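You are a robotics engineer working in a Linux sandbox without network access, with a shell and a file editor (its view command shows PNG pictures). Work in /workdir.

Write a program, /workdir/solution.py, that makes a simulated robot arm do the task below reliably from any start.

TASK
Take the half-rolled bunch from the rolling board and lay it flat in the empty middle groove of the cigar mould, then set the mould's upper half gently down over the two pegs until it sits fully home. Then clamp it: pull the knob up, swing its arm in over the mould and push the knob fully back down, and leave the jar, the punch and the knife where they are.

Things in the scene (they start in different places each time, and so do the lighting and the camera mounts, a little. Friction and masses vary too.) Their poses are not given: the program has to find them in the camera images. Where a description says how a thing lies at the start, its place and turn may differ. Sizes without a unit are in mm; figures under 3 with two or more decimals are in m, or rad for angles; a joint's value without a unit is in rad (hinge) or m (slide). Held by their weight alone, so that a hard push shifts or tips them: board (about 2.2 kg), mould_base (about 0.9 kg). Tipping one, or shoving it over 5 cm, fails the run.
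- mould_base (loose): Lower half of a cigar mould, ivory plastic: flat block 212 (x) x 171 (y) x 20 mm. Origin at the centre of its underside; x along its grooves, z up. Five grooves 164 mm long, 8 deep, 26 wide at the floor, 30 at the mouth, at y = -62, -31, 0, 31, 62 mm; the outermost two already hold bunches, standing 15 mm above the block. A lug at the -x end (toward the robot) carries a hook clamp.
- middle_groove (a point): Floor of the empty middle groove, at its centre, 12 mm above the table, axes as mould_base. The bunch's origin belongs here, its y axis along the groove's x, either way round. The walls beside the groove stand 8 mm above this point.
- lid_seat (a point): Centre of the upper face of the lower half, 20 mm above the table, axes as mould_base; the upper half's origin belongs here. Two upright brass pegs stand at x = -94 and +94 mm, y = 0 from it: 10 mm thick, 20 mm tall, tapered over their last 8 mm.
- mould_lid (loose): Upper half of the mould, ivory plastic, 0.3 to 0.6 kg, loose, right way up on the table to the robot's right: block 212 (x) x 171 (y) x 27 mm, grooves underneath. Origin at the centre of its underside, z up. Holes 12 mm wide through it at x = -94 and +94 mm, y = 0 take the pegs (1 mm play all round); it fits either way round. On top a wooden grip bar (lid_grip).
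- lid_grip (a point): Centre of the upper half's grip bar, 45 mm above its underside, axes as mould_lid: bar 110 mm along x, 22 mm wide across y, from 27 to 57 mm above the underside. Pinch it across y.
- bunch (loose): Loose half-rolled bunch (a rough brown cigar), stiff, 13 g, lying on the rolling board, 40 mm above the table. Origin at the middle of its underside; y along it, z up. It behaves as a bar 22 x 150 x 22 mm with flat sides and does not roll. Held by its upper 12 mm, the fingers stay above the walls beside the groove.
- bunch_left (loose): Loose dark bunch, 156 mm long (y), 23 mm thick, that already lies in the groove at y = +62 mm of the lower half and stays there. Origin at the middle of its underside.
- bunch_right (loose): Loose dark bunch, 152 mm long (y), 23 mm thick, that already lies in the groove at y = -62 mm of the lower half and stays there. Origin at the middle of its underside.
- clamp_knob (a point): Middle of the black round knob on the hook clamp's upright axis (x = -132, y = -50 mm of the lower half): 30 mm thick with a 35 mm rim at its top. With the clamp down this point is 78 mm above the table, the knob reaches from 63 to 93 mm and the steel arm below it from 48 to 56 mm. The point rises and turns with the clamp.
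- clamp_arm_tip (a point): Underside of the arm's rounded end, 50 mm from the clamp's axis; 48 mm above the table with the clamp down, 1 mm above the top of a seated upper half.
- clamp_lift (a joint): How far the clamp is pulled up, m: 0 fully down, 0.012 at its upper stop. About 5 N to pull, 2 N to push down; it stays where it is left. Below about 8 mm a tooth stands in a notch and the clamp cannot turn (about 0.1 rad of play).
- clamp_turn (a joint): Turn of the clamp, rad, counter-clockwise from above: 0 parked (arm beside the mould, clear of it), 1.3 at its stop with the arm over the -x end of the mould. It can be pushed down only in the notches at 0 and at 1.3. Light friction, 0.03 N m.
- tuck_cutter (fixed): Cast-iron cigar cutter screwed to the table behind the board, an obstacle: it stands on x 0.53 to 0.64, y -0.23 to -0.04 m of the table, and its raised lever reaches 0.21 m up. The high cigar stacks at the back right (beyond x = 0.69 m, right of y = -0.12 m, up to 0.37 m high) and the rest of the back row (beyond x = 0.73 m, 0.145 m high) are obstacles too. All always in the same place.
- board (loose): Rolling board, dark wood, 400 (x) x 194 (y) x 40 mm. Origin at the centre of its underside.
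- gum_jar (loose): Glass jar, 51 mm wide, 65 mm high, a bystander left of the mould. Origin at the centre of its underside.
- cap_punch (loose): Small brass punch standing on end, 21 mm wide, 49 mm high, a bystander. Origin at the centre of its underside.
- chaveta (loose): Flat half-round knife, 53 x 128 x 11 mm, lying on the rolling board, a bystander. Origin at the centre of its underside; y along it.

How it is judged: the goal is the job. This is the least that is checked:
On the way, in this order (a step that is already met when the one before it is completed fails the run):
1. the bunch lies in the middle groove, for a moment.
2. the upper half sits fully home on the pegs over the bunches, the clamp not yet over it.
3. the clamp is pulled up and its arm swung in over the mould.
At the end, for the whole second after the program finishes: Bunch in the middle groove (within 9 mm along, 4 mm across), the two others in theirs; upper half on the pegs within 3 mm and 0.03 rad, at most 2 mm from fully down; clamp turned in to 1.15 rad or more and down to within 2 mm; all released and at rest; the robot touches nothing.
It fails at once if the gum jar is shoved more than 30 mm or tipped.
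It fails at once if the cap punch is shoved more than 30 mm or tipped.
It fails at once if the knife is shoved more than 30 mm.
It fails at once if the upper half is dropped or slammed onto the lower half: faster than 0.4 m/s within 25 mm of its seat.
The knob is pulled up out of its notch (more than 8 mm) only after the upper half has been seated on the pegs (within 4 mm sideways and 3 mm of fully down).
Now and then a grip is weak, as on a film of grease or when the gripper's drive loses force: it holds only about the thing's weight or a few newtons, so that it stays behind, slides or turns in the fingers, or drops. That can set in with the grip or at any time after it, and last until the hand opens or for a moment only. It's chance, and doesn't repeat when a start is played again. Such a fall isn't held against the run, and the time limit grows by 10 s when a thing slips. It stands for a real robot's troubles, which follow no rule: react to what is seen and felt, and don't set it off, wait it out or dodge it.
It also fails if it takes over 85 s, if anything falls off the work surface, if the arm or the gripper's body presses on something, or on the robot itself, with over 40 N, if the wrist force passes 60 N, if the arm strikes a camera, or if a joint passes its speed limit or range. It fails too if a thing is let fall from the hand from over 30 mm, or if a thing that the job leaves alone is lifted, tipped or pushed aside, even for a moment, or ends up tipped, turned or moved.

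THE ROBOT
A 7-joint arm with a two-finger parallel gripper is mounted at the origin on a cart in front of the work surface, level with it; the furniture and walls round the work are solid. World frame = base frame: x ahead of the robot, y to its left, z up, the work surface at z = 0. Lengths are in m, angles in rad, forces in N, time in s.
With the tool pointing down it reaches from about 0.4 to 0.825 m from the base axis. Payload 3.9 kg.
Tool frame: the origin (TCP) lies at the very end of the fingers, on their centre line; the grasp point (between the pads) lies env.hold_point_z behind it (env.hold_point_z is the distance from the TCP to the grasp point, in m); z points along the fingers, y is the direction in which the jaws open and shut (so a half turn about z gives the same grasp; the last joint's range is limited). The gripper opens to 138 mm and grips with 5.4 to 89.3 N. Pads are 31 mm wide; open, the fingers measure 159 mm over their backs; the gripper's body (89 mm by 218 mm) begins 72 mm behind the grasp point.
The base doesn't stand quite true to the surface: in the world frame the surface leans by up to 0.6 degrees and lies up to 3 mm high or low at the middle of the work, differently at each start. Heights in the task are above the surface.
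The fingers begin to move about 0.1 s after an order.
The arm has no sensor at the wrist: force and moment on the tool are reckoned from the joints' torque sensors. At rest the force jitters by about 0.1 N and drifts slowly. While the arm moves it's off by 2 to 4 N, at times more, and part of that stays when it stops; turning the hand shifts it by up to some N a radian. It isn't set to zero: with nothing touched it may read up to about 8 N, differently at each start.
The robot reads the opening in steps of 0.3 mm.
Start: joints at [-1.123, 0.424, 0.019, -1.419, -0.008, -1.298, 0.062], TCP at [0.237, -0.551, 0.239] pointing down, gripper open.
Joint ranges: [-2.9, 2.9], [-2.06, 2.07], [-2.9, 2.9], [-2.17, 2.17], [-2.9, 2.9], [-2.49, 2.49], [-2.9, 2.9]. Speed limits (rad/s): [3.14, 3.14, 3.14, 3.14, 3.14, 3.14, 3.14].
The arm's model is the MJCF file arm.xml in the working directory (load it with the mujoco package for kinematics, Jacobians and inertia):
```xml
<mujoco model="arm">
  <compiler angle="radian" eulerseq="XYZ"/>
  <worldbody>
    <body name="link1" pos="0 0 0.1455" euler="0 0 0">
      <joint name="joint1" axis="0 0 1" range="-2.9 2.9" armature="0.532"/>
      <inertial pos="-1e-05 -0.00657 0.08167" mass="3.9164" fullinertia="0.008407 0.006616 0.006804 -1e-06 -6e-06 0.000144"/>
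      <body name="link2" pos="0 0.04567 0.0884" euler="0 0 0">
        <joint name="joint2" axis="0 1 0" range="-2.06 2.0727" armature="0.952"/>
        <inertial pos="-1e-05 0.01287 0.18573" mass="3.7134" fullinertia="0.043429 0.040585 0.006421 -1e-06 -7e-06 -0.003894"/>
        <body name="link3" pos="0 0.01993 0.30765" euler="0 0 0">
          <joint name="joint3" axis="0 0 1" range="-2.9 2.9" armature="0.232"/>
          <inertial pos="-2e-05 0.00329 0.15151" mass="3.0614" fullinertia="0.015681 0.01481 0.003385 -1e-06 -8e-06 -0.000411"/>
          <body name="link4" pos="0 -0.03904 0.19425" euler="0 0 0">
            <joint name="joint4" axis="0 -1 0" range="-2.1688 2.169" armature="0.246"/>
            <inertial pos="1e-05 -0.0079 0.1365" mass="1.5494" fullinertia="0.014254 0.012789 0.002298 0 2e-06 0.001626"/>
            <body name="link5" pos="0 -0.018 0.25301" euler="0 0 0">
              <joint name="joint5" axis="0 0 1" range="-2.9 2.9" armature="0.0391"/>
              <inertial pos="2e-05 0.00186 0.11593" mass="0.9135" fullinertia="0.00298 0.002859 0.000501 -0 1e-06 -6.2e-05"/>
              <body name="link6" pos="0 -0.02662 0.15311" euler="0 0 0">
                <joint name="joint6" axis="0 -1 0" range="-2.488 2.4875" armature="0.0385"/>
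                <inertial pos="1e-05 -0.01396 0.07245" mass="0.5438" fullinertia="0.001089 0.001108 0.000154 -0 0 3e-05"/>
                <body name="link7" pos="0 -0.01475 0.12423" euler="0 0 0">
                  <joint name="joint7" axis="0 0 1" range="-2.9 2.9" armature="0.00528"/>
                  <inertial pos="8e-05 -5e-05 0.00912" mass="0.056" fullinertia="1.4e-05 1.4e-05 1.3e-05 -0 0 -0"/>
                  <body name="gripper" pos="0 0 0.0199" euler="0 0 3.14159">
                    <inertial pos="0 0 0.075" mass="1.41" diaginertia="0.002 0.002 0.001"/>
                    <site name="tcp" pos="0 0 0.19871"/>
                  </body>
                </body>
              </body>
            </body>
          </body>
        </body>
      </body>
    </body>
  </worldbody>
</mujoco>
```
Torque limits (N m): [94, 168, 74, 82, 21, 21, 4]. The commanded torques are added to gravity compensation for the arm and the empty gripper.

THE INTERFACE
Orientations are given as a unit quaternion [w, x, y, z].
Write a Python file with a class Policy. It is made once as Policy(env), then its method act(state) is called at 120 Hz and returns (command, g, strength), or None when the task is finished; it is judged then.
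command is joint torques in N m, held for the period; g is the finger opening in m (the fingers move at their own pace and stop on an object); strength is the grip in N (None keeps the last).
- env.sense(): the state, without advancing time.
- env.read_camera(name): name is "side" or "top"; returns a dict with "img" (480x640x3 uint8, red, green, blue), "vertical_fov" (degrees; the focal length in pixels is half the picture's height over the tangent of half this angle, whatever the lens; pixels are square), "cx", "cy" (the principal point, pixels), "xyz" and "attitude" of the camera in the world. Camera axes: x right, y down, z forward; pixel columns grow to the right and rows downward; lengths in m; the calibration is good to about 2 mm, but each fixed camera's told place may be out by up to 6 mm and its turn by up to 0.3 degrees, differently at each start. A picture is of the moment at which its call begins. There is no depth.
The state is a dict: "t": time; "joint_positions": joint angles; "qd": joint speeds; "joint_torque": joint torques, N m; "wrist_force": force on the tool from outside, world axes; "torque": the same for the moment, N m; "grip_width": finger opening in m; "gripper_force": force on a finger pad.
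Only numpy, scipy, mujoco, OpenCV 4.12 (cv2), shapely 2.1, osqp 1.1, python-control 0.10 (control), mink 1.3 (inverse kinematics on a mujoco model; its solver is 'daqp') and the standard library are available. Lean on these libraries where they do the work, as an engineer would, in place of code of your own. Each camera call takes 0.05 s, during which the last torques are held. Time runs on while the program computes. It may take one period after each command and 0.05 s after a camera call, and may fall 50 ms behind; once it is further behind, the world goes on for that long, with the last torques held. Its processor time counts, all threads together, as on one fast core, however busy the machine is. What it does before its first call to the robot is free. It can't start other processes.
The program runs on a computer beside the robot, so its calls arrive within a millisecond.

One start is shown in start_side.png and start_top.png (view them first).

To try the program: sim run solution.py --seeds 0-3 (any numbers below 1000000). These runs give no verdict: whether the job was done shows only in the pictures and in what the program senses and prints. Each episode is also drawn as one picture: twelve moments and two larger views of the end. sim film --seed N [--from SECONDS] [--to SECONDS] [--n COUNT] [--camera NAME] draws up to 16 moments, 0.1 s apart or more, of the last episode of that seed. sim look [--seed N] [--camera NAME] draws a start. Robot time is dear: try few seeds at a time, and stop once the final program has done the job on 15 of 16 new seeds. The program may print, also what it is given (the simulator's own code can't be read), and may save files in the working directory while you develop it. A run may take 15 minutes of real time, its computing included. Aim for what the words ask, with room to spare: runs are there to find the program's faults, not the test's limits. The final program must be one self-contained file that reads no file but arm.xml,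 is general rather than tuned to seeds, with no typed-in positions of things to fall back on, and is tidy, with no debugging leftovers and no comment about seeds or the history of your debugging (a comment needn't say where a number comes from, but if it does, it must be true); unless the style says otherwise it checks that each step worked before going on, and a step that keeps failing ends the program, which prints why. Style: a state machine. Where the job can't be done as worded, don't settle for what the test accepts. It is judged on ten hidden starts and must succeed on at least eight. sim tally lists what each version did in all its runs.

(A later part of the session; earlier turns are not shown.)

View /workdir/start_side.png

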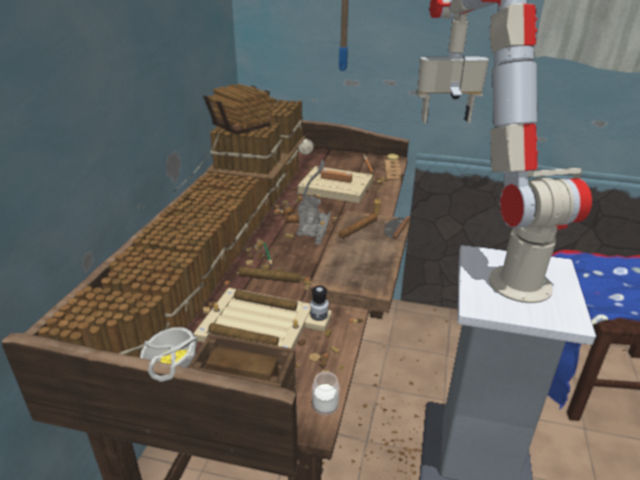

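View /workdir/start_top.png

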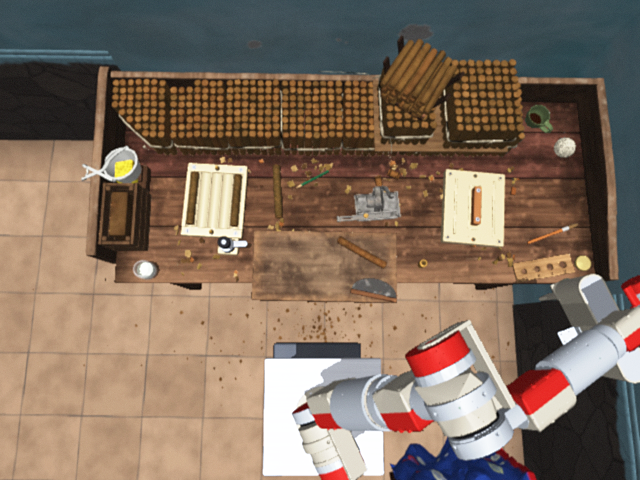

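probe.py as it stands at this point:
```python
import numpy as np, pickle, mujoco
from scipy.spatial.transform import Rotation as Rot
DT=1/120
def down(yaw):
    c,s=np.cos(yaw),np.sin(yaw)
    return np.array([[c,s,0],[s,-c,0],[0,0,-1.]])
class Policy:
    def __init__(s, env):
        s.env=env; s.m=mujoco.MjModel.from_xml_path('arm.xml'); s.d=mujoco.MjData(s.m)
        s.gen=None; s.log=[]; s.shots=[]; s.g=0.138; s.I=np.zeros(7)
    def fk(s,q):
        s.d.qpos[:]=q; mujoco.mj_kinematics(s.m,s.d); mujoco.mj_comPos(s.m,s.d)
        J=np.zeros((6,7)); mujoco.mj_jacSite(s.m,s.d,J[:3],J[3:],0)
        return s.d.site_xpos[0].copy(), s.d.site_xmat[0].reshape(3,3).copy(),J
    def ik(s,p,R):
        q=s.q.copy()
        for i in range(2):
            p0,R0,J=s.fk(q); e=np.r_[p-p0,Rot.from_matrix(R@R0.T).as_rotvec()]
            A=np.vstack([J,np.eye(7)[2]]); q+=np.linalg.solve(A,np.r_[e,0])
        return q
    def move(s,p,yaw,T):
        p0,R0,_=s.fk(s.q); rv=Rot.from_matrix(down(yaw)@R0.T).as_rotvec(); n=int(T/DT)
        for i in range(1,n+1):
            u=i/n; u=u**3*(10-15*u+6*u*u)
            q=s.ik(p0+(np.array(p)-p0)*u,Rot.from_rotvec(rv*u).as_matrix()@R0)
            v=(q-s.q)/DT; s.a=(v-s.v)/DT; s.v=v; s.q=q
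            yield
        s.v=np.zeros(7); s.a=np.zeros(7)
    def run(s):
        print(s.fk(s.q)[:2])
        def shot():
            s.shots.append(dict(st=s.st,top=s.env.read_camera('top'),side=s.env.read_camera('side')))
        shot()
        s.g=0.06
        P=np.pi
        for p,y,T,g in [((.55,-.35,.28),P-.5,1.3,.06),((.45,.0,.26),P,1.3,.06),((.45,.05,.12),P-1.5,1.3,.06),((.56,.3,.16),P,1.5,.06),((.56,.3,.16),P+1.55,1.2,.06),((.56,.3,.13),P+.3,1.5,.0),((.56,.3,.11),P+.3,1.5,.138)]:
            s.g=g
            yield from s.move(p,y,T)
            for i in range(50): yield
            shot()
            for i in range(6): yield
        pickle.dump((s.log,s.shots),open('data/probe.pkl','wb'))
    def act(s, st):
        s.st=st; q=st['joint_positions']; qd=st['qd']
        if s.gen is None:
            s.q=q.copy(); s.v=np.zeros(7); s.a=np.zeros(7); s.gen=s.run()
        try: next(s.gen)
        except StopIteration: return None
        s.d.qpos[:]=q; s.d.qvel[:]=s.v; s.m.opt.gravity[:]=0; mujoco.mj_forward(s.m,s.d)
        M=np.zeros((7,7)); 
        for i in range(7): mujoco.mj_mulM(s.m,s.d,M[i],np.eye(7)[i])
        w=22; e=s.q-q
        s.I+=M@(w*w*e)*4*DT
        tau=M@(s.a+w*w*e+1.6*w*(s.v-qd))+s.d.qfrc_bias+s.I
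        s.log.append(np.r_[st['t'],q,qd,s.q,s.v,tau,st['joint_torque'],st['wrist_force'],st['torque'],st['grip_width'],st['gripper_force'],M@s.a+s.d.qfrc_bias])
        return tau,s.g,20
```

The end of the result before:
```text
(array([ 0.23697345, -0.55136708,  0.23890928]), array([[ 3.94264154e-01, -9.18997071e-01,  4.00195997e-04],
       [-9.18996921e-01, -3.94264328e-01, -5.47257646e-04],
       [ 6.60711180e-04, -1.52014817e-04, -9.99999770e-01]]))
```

```bash
cd /workdir; sed -i 's/P=np.pi/P=0/' probe.py; sim run probe.py --seeds 0; cat > v2.py <<'E'
import pickle,cv2,numpy as np,matplotlib.pyplot as plt
L,S=pickle.load(open('data/probe.pkl','rb')); L=np.array(L)
t=L[:,0];q=L[:,1:8];qd=L[:,8:15];qr=L[:,15:22];v=L[:,22:29];tau=L[:,29:36];F=L[:,43:46];ff=L[:,51:58]
f,a=plt.subplots(8,3,figsize=(18,16))
for j in range(7):
    a[j,0].plot(t,(qr-q)[:,j]*1e3);a[j,1].plot(t,(tau-ff)[:,j]);a[j,2].plot(qd[:,j],(tau-ff)[:,j],'.')
a[7,0].plot(t,F);a[7,1].plot(t,L[:,49]);a[7,2].plot(t[1:],np.diff(t))
plt.tight_layout();plt.savefig('a.png',dpi=90)
for c in('top','side'):
    ims=[s[c]['img'][...,::-1] for s in S]+[S[0][c]['img']*0]
    cv2.imwrite(c+'.png',np.vstack([np.hstack(ims[i:i+3]) for i in(0,3,6)]))
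E
python v2.py
```

View /workdir/a.png

View /workdir/top.png

View /workdir/side.png

```text
seed 0: ran (14.97 s)
  peaks (forces smoothed over 0.04 s; joint_speed as a share of its limit): {'wrist_N': 13.02, 'joint_speed': 0.92}
  printed:
    (array([ 0.24135242, -0.5445844 ,  0.22816119]), array([[ 0.40564764, -0.91402609, -0.00251192],
           [-0.91378478, -0.40560108,  0.02202606],
           [-0.02115123, -0.00663946, -0.99975424]]))
seed 0 drawn, picture: /workdir/pics/film_9_0.png
1 run
```

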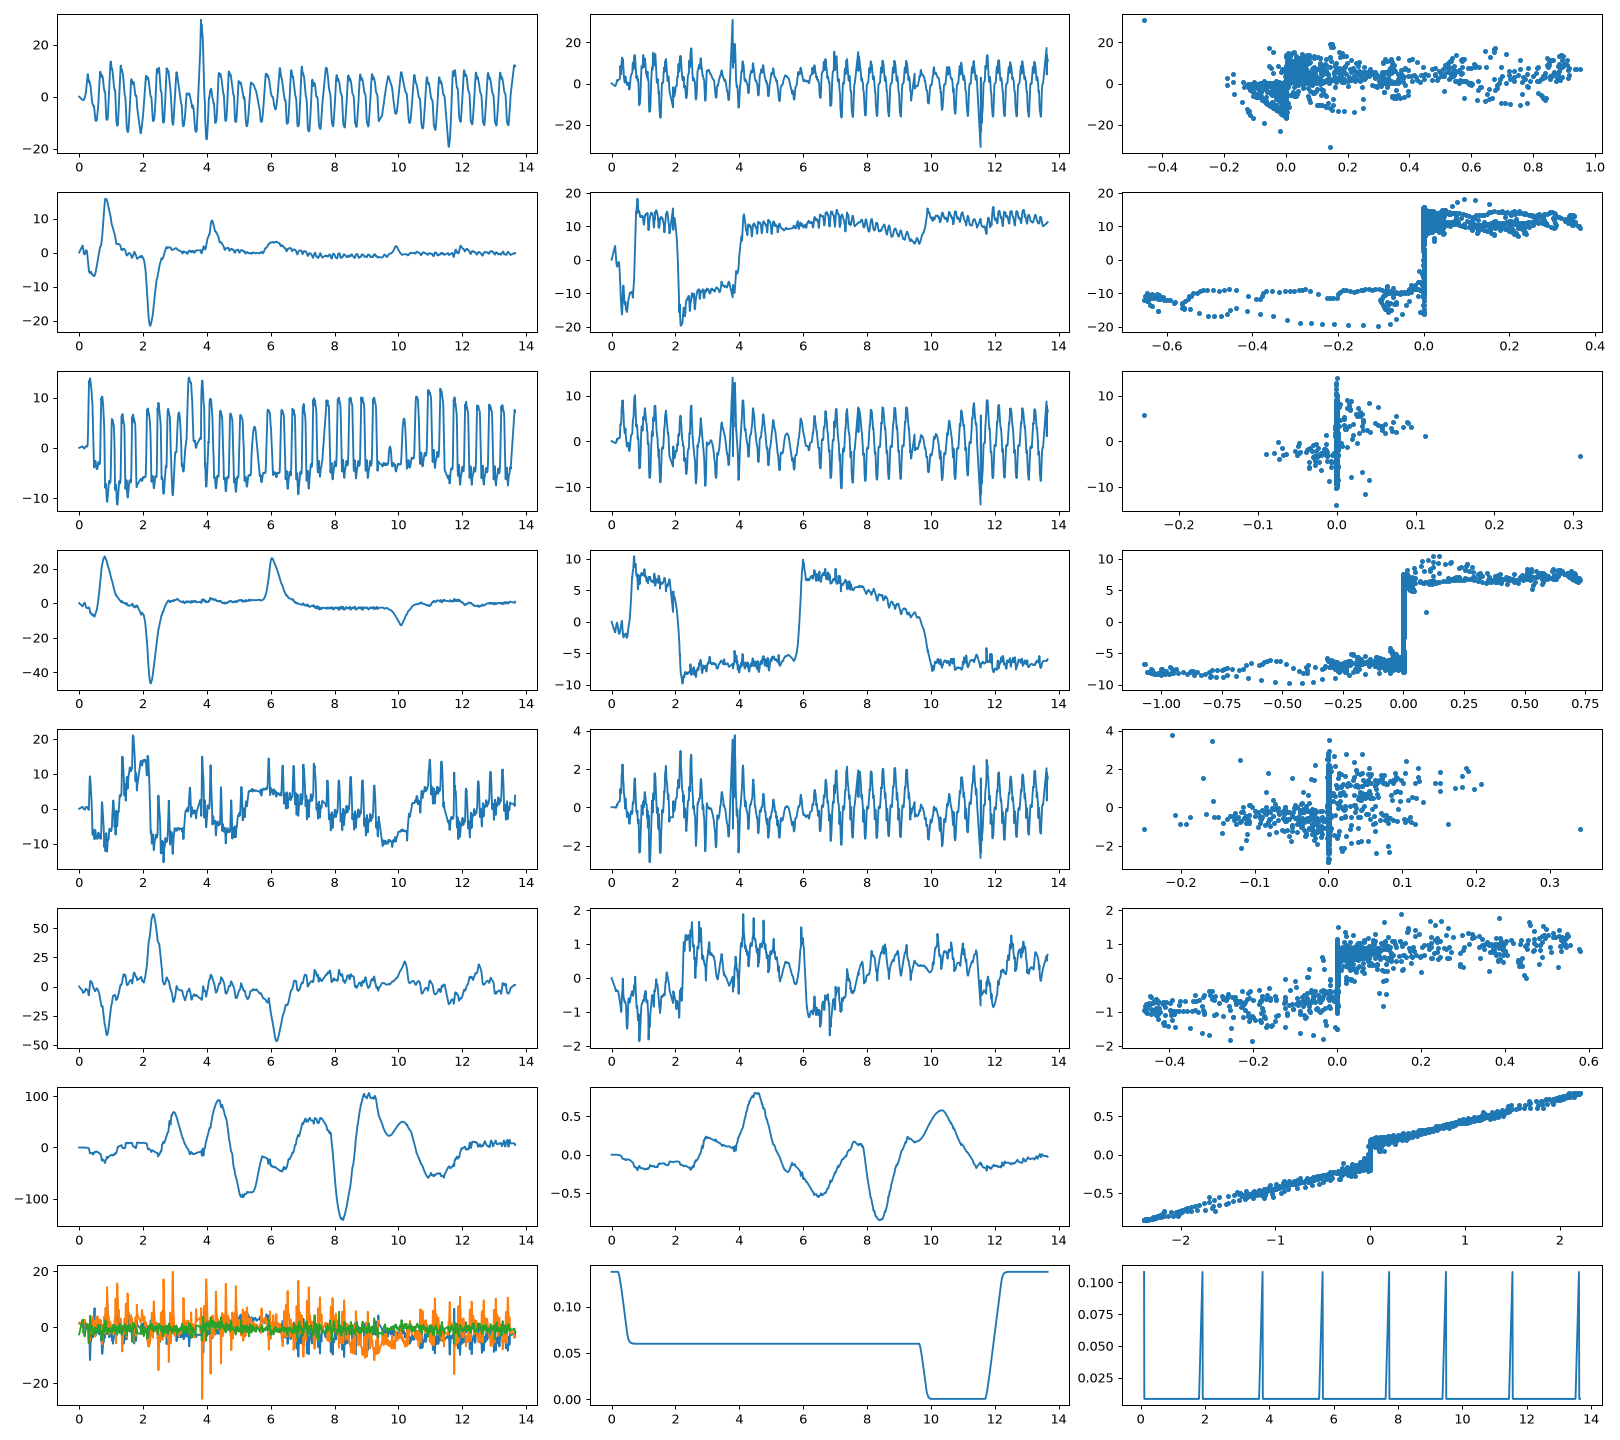

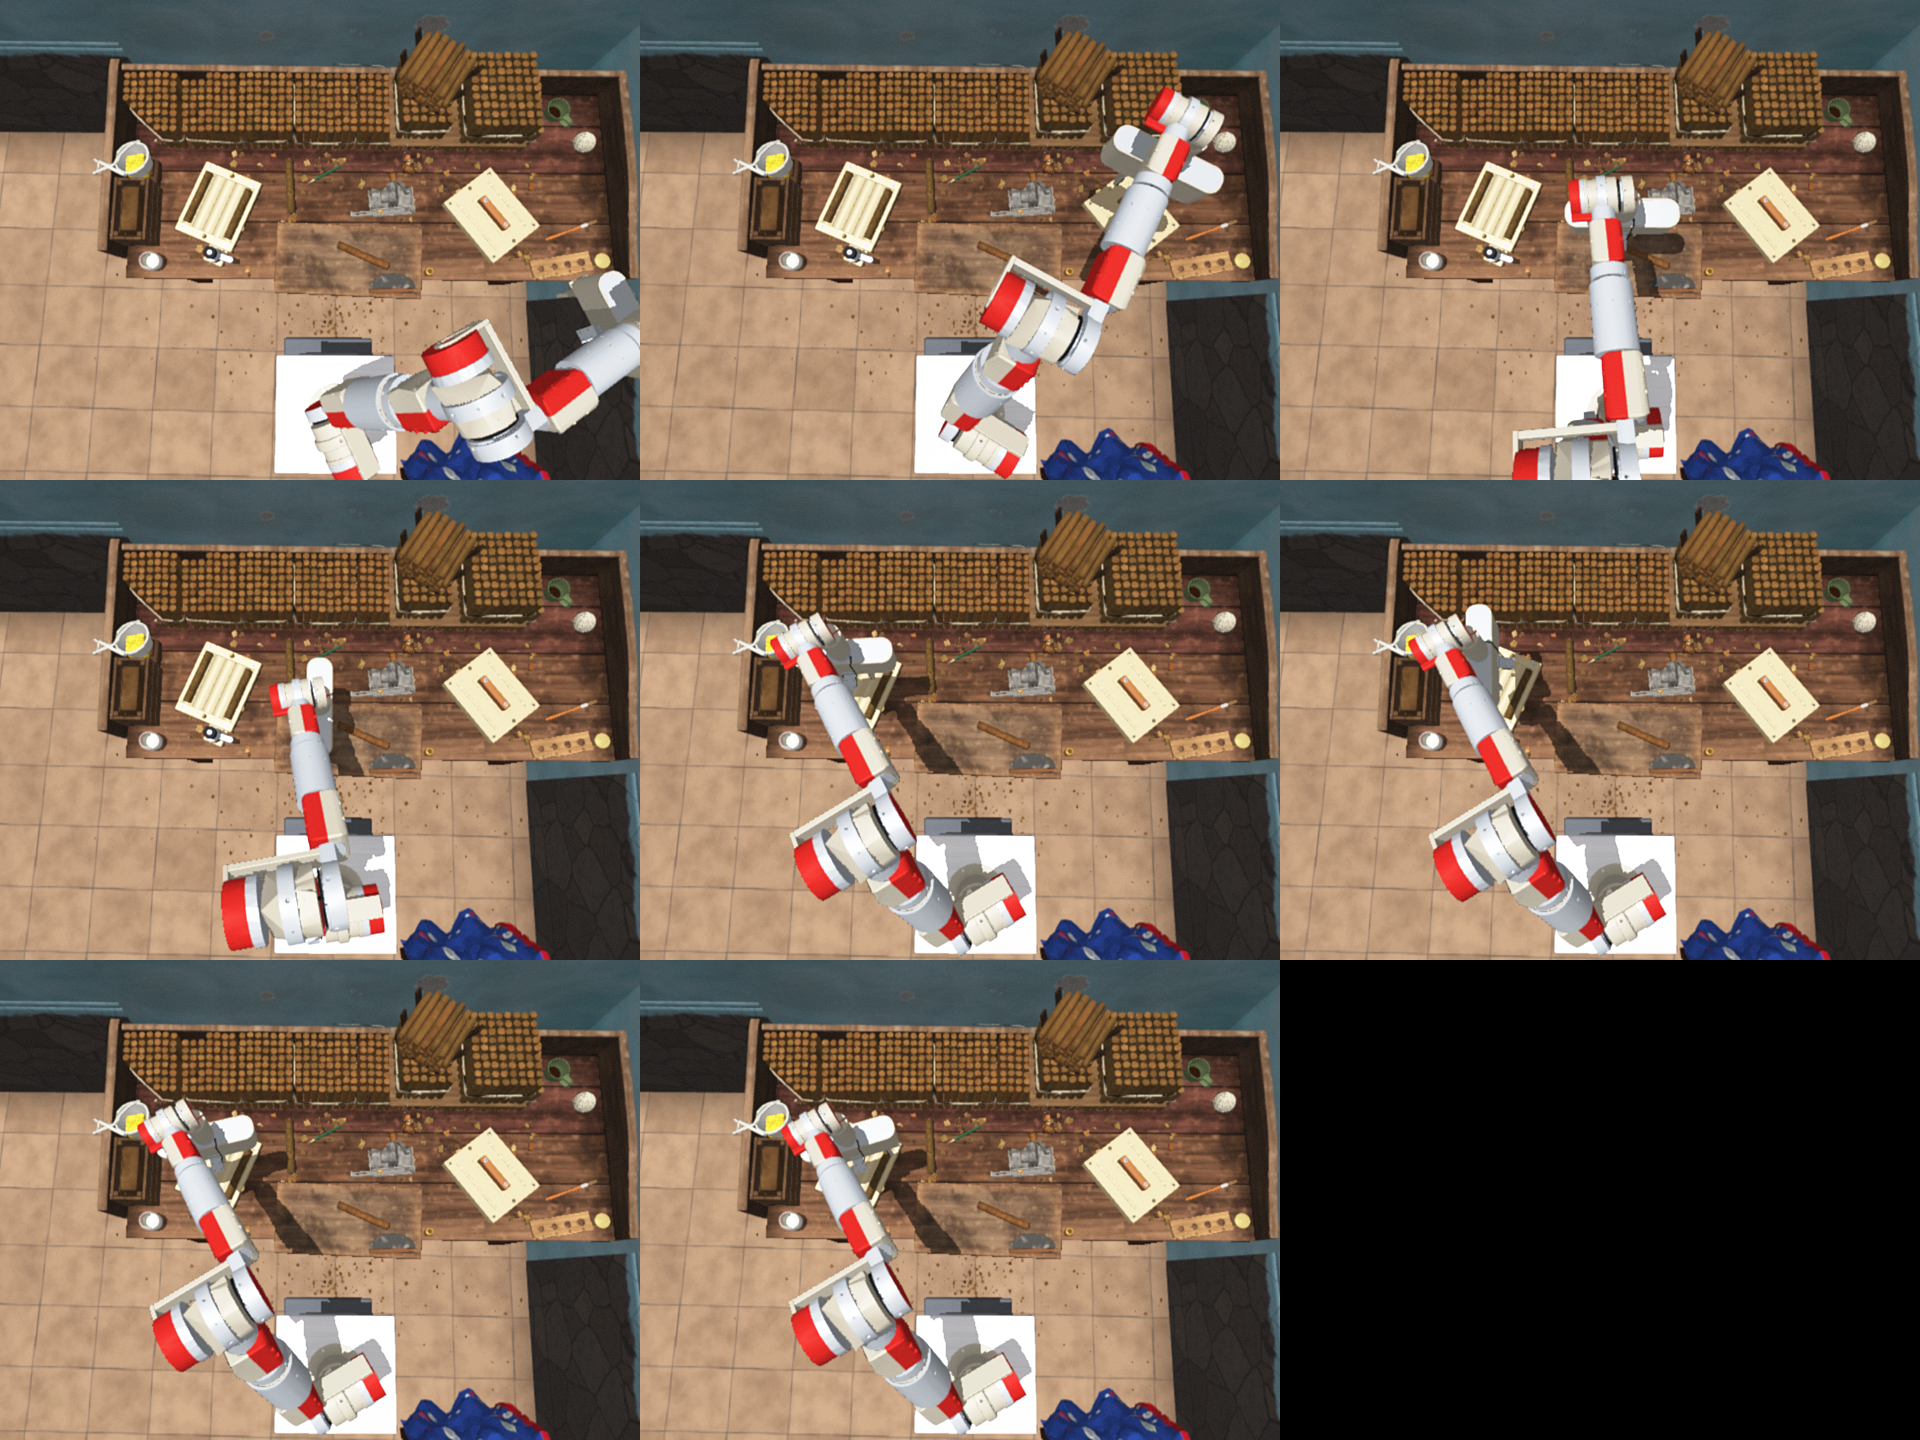

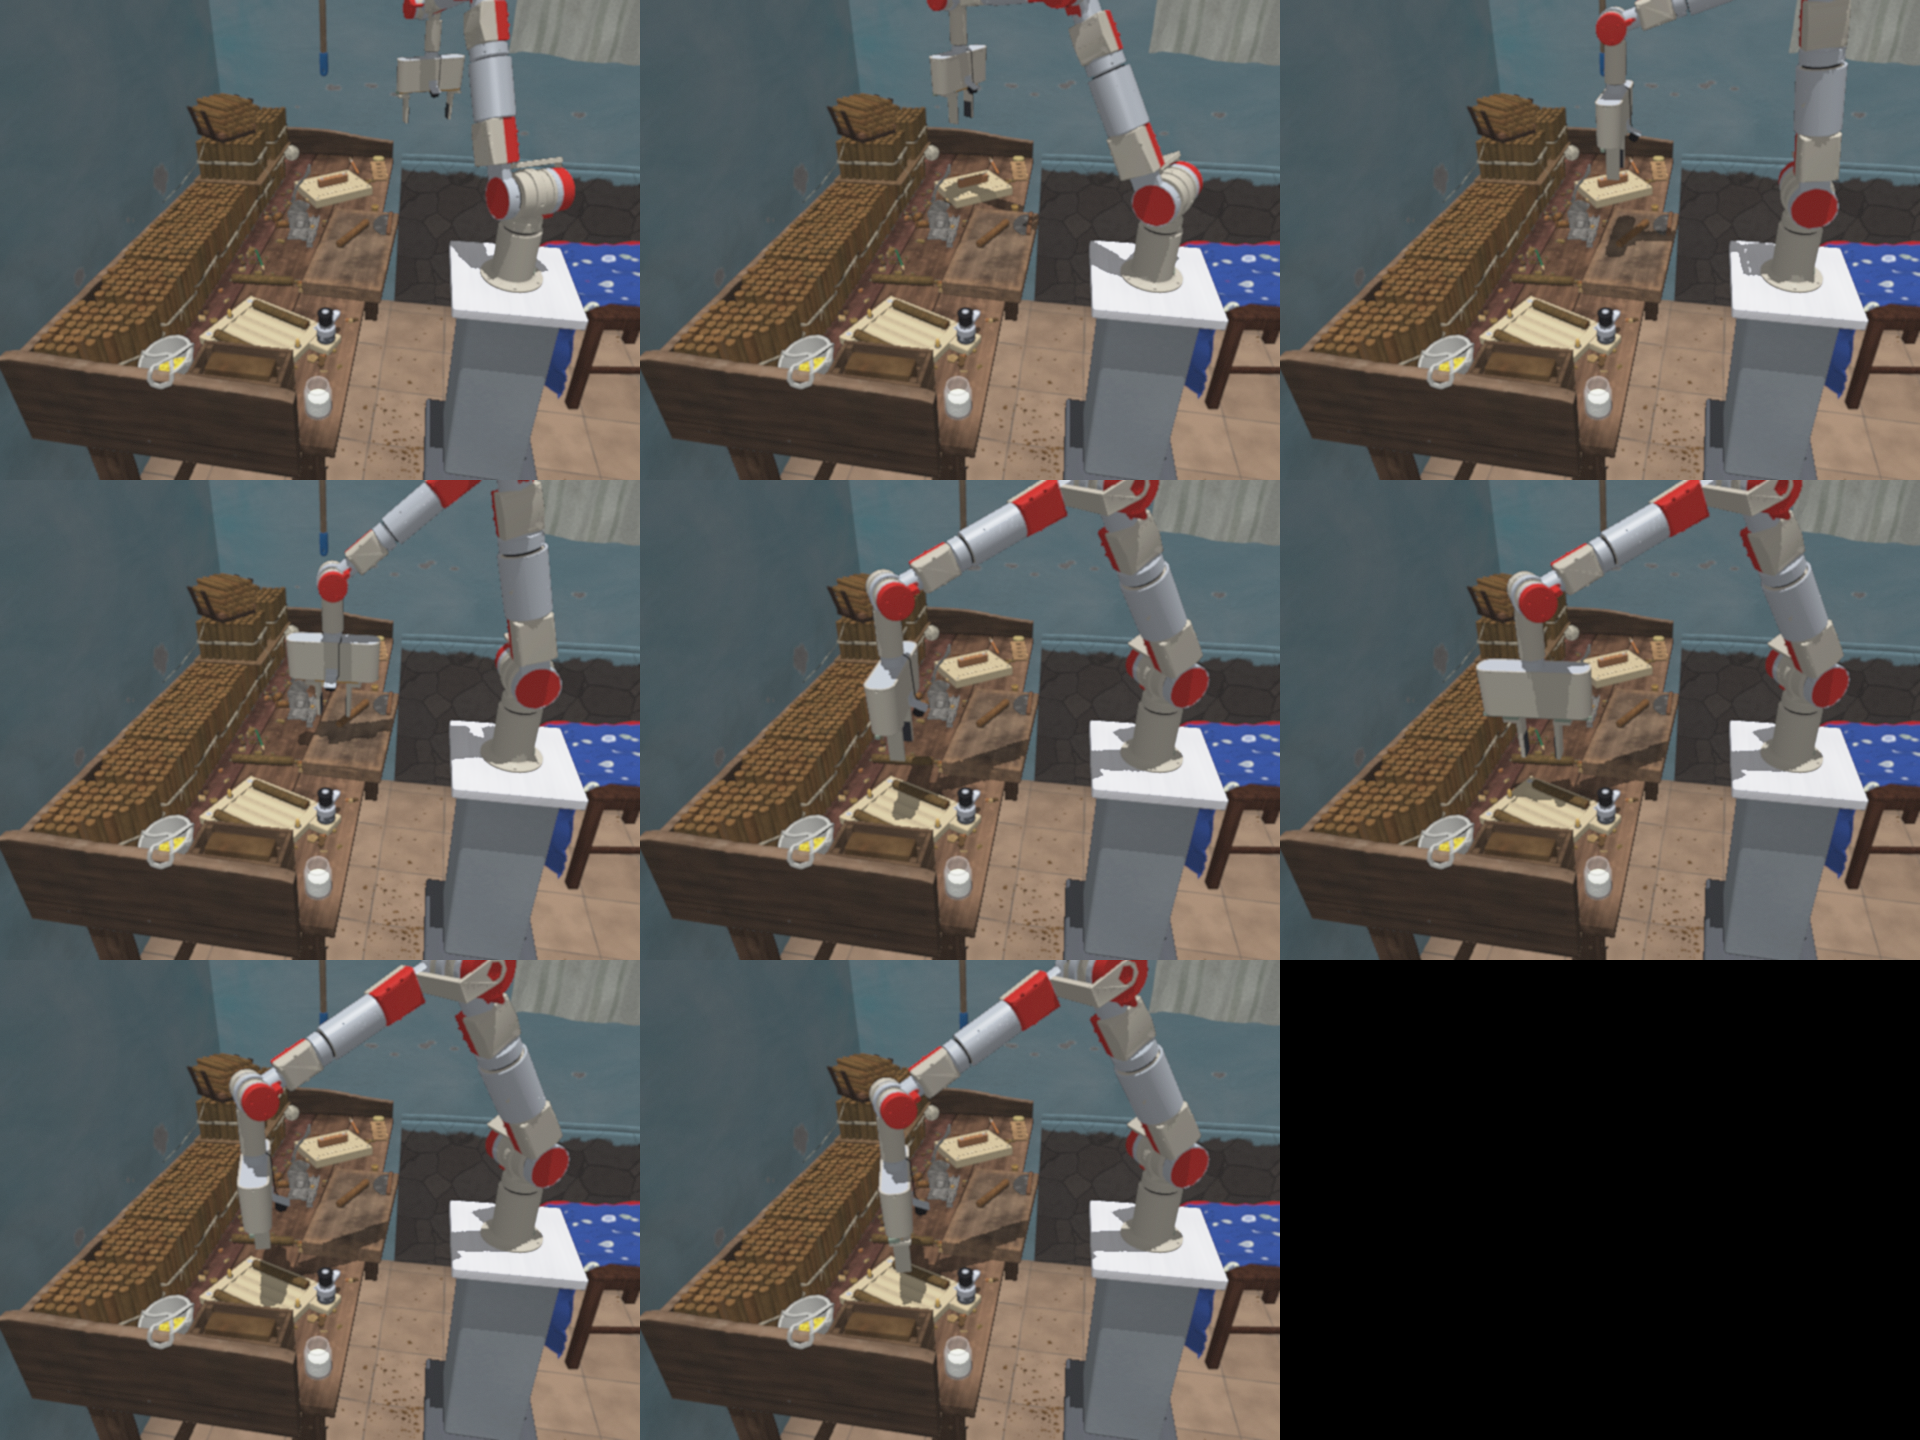

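```bash
cd /workdir; cat > v3.py <<'E'
import pickle,cv2,numpy as np,matplotlib.pyplot as plt,mujoco,glob
np.set_printoptions(precision=4,suppress=True,linewidth=150)
L,S=pickle.load(open('data/probe.pkl','rb')); L=np.array(L)
m=mujoco.MjModel.from_xml_path('arm.xml');d=mujoco.MjData(m)
def G(q):
    d.qpos[:]=q;mujoco.mj_forward(m,d);return d.qfrc_bias.copy()
q0=np.array([-1.123, 0.424, 0.019, -1.419, -0.008, -1.298, 0.062])
print(G(q0))
M=np.zeros((7,7))
for i in range(7): mujoco.mj_mulM(m,d,M[i],np.eye(7)[i])
print(M)
for f in glob.glob('data/g_*'):
    st=pickle.load(open(f,'rb'))['st'];print(st['joint_positions']-q0,st['joint_torque']-G(st['joint_positions']))
t=L[:,0];q=L[:,1:8];qd=L[:,8:15];qr=L[:,15:22];v=L[:,22:29];tau=L[:,29:36];ts=L[:,36:43]-np.array([G(x) for x in q])
k=(t>5.8)&(t<7.0)|(t>7)&(t<7.6)
f,a=plt.subplots(7,4,figsize=(22,16))
for j in range(7):
    a[j,0].plot(t[k],(q-qr)[k,j]*1e3,'.-');a[j,1].plot(t[k],qd[k,j],'.-',t[k],np.gradient(q[:,j],t)[k],t[k],v[k,j]);a[j,2].plot(t[k],tau[k,j],'.-',t[k],ts[k,j],'.-')
    a[j,3].plot(t[k],(np.cumsum(qd[k,j])/120-qd[k,j]/240-q[k,j]+q[k,j][0])*1e3)
plt.tight_layout();plt.savefig('a.png',dpi=90)
E
python v3.py
```

View /workdir/a.png

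```text
[  0.     -30.4655  -1.149   12.8989  -0.7652   0.0022  -0.    ]
[[ 1.9242 -0.1404  0.8561  0.0134  0.204   0.0131 -0.001 ]
 [-0.1404  3.4471  0.1288 -0.5961  0.0422  0.049  -0.    ]
 [ 0.8561  0.1288  0.8833  0.0155  0.1679  0.0328 -0.0009]
 [ 0.0134 -0.5961  0.0155  0.8987 -0.0381  0.1135  0.    ]
 [ 0.204   0.0422  0.1679 -0.0381  0.1123 -0.004   0.0003]
 [ 0.0131  0.049   0.0328  0.1135 -0.004   0.1132 -0.    ]
 [-0.001  -0.     -0.0009  0.      0.0003 -0.      0.0063]]
[ 0.0044  0.0108  0.0072 -0.0099  0.0048  0.0002 -0.0052] [-0.0655  1.2205 -0.6755  0.2826 -0.3805 -0.0909  0.012 ]
[ 0.0011  0.0108  0.0072 -0.0099  0.0048  0.0002  0.0024] [-1.0558  3.3089 -1.3377 -1.2093 -0.2587 -0.1228  0.0553]
[ 0.0047  0.0108  0.0074 -0.0098  0.0052 -0.0011 -0.0043] [ 0.5044  2.6652  0.0153 -1.2566  0.2906 -0.7212 -0.1347]
[-0.0039  0.011   0.0071 -0.0097  0.0047 -0.002   0.0002] [ 0.9023  1.6907  0.0997 -0.9813  0.1642 -0.4086 -0.026 ]
[-0.005   0.011   0.0072 -0.0096  0.0048 -0.002   0.0006] [ 0.1475  2.7652 -0.1667  0.2538 -0.3954  0.6209 -0.4188]
[ 0.0026  0.0109  0.0071 -0.0099  0.0047 -0.0007 -0.0046] [-1.3546  1.0873 -1.6371  0.7197 -0.7171  0.1976  0.0702]
[-0.005   0.011   0.0071 -0.0096  0.0047 -0.002   0.0026] [ 2.0184  2.0844  1.2862 -0.1908  0.9047  0.0761  0.1356]
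[ 0.0015  0.0108  0.0071 -0.0098  0.0045  0.0013 -0.0029] [-0.0871  2.6097 -0.6877 -1.289  -0.054  -0.5227 -0.0762]
```

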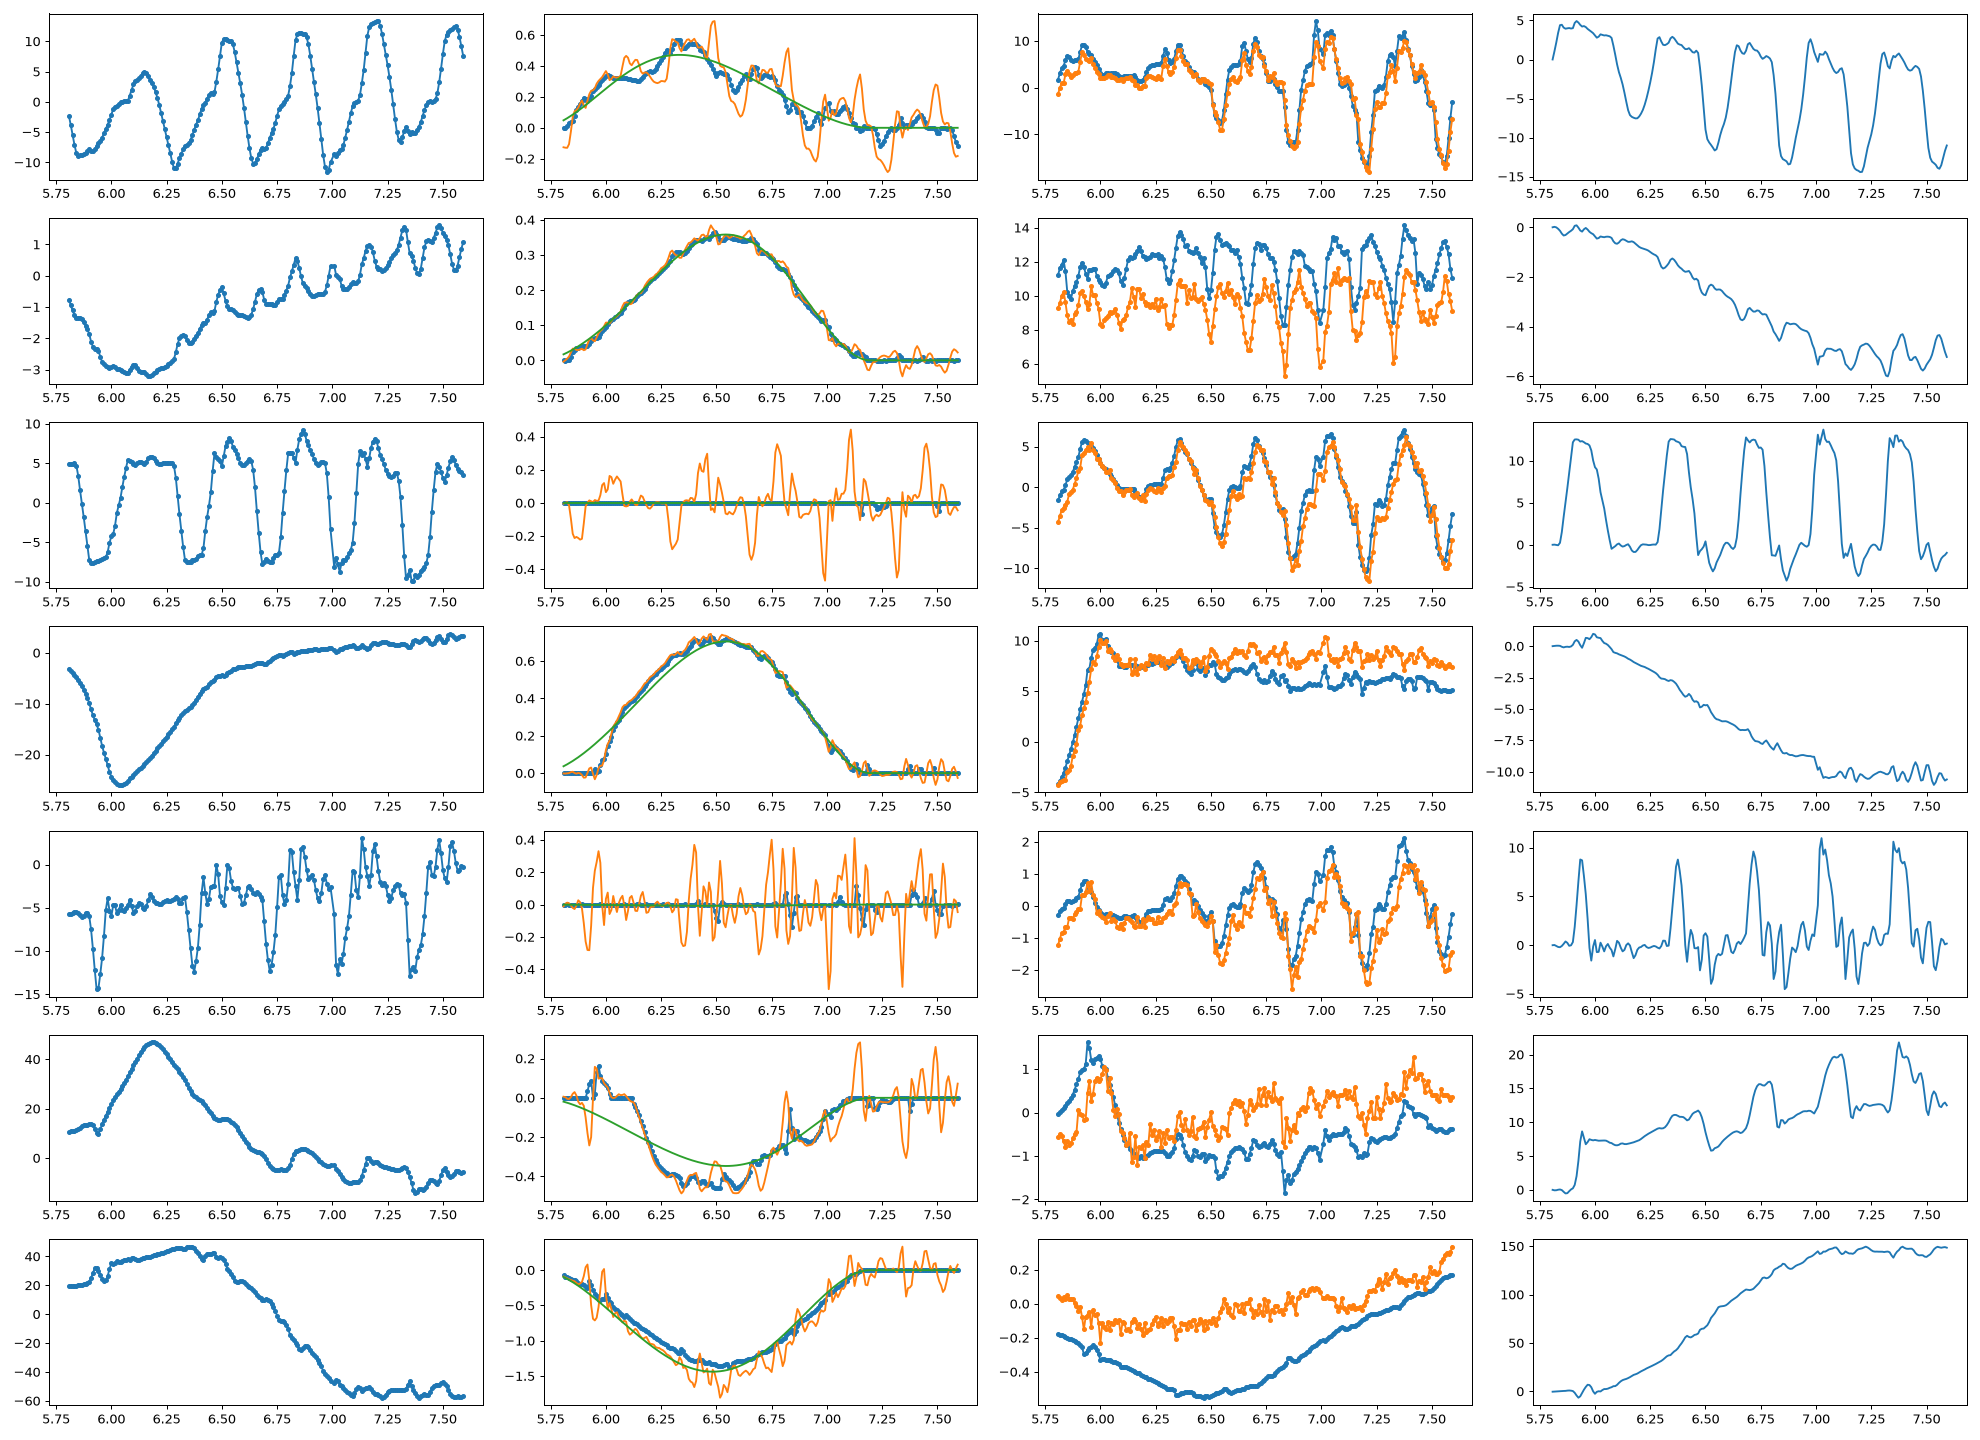

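```bash
cd /workdir; cat > v4.py <<'E'
import pickle,numpy as np,matplotlib.pyplot as plt,mujoco
from scipy.signal import savgol_filter as sg, detrend
np.set_printoptions(precision=4,suppress=True,linewidth=150)
L,S=pickle.load(open('data/probe.pkl','rb')); L=np.array(L)
m=mujoco.MjModel.from_xml_path('arm.xml');d=mujoco.MjData(m);arm=m.dof_armature.copy();m.dof_armature[:]=0
t=L[:,0];q=L[:,1:8];qd=L[:,8:15];tau=L[:,29:36]
v=sg(q,5,2,1,1/120,axis=0);a=sg(q,5,2,2,1/120,axis=0)
TL=[];G=[]
for i in range(len(t)):
    d.qpos[:]=q[i];d.qvel[:]=0;mujoco.mj_forward(m,d);G.append(d.qfrc_bias.copy());d.qvel[:]=v[i];d.qacc[:]=a[i];mujoco.mj_inverse(m,d);TL.append(d.qfrc_inverse.copy())
TL=np.array(TL);G=np.array(G)
ok=np.ones(len(t),bool)
for i in np.where(np.diff(t)>.01)[0]: ok[max(0,i-3):i+5]=False
k=(t>7.9)&(t<9.4)&ok
f,ax=plt.subplots(7,4,figsize=(22,18))
am=sg(qd,5,2,1,1/120,axis=0)
for j in range(7):
    s=q[k,j]-(np.cumsum(qd[k,j])/120-qd[k,j]/240); s-=s.mean()
    ax[j,0].plot(s*1e3,TL[k,j],'.-',lw=.3);ax[j,3].plot(t[k],s*1e3,'.-')
    mv=ok&(abs(qd[:,j])>.02)&(abs(np.roll(qd[:,j],2))>.01)&(abs(np.roll(qd[:,j],-2))>.01)
    r=[]
    for dl in range(4):
        u=(np.roll(tau[:,j],dl)+np.roll(tau[:,j],dl+1))/2
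        fr=u+G[:,j]-TL[:,j]
        A=np.c_[np.sign(qd[:,j]),qd[:,j],np.ones(len(t)),am[:,j]][mv];x=np.linalg.lstsq(A,fr[mv])[0];r.append((np.std(A@x-fr[mv]),dl,x,fr))
    print(j,np.array([x[0] for x in r]),min(r,key=lambda x:x[0])[1:3])
    fr=r[1][3]-arm[j]*am[:,j]
    ax[j,1].plot(qd[ok,j],fr[ok],'.',ms=3);ax[j,2].plot(abs(TL[mv,j]),abs(fr[mv]),'.',ms=3)
plt.tight_layout();plt.savefig('a.png',dpi=85)
E
python v4.py
```

View /workdir/a.png

```text
0 [0.7753 1.1575 2.2487 3.2831] (0, array([2.2185, 1.9749, 0.2701, 0.7207]))
1 [1.3782 1.4726 1.7097 2.0018] (0, array([11.487 ,  0.9931,  0.1828,  1.272 ]))
2 [0.2136 0.4103 1.0006 1.5039] (0, array([ 3.4016, -6.3379,  0.0167,  0.3604]))
3 [0.1585 0.2811 0.4731 0.625 ] (0, array([ 6.4082,  1.6472, -0.0121,  0.2886]))
4 [0.2479 0.3283 0.4932 0.6313] (0, array([0.5514, 1.2777, 0.0821, 0.0425]))
5 [0.064  0.0938 0.1584 0.215 ] (0, array([0.6748, 0.6265, 0.    , 0.0544]))
6 [0.0082 0.0056 0.0071 0.0091] (1, array([ 0.1385,  0.2975, -0.0003,  0.0076]))
```

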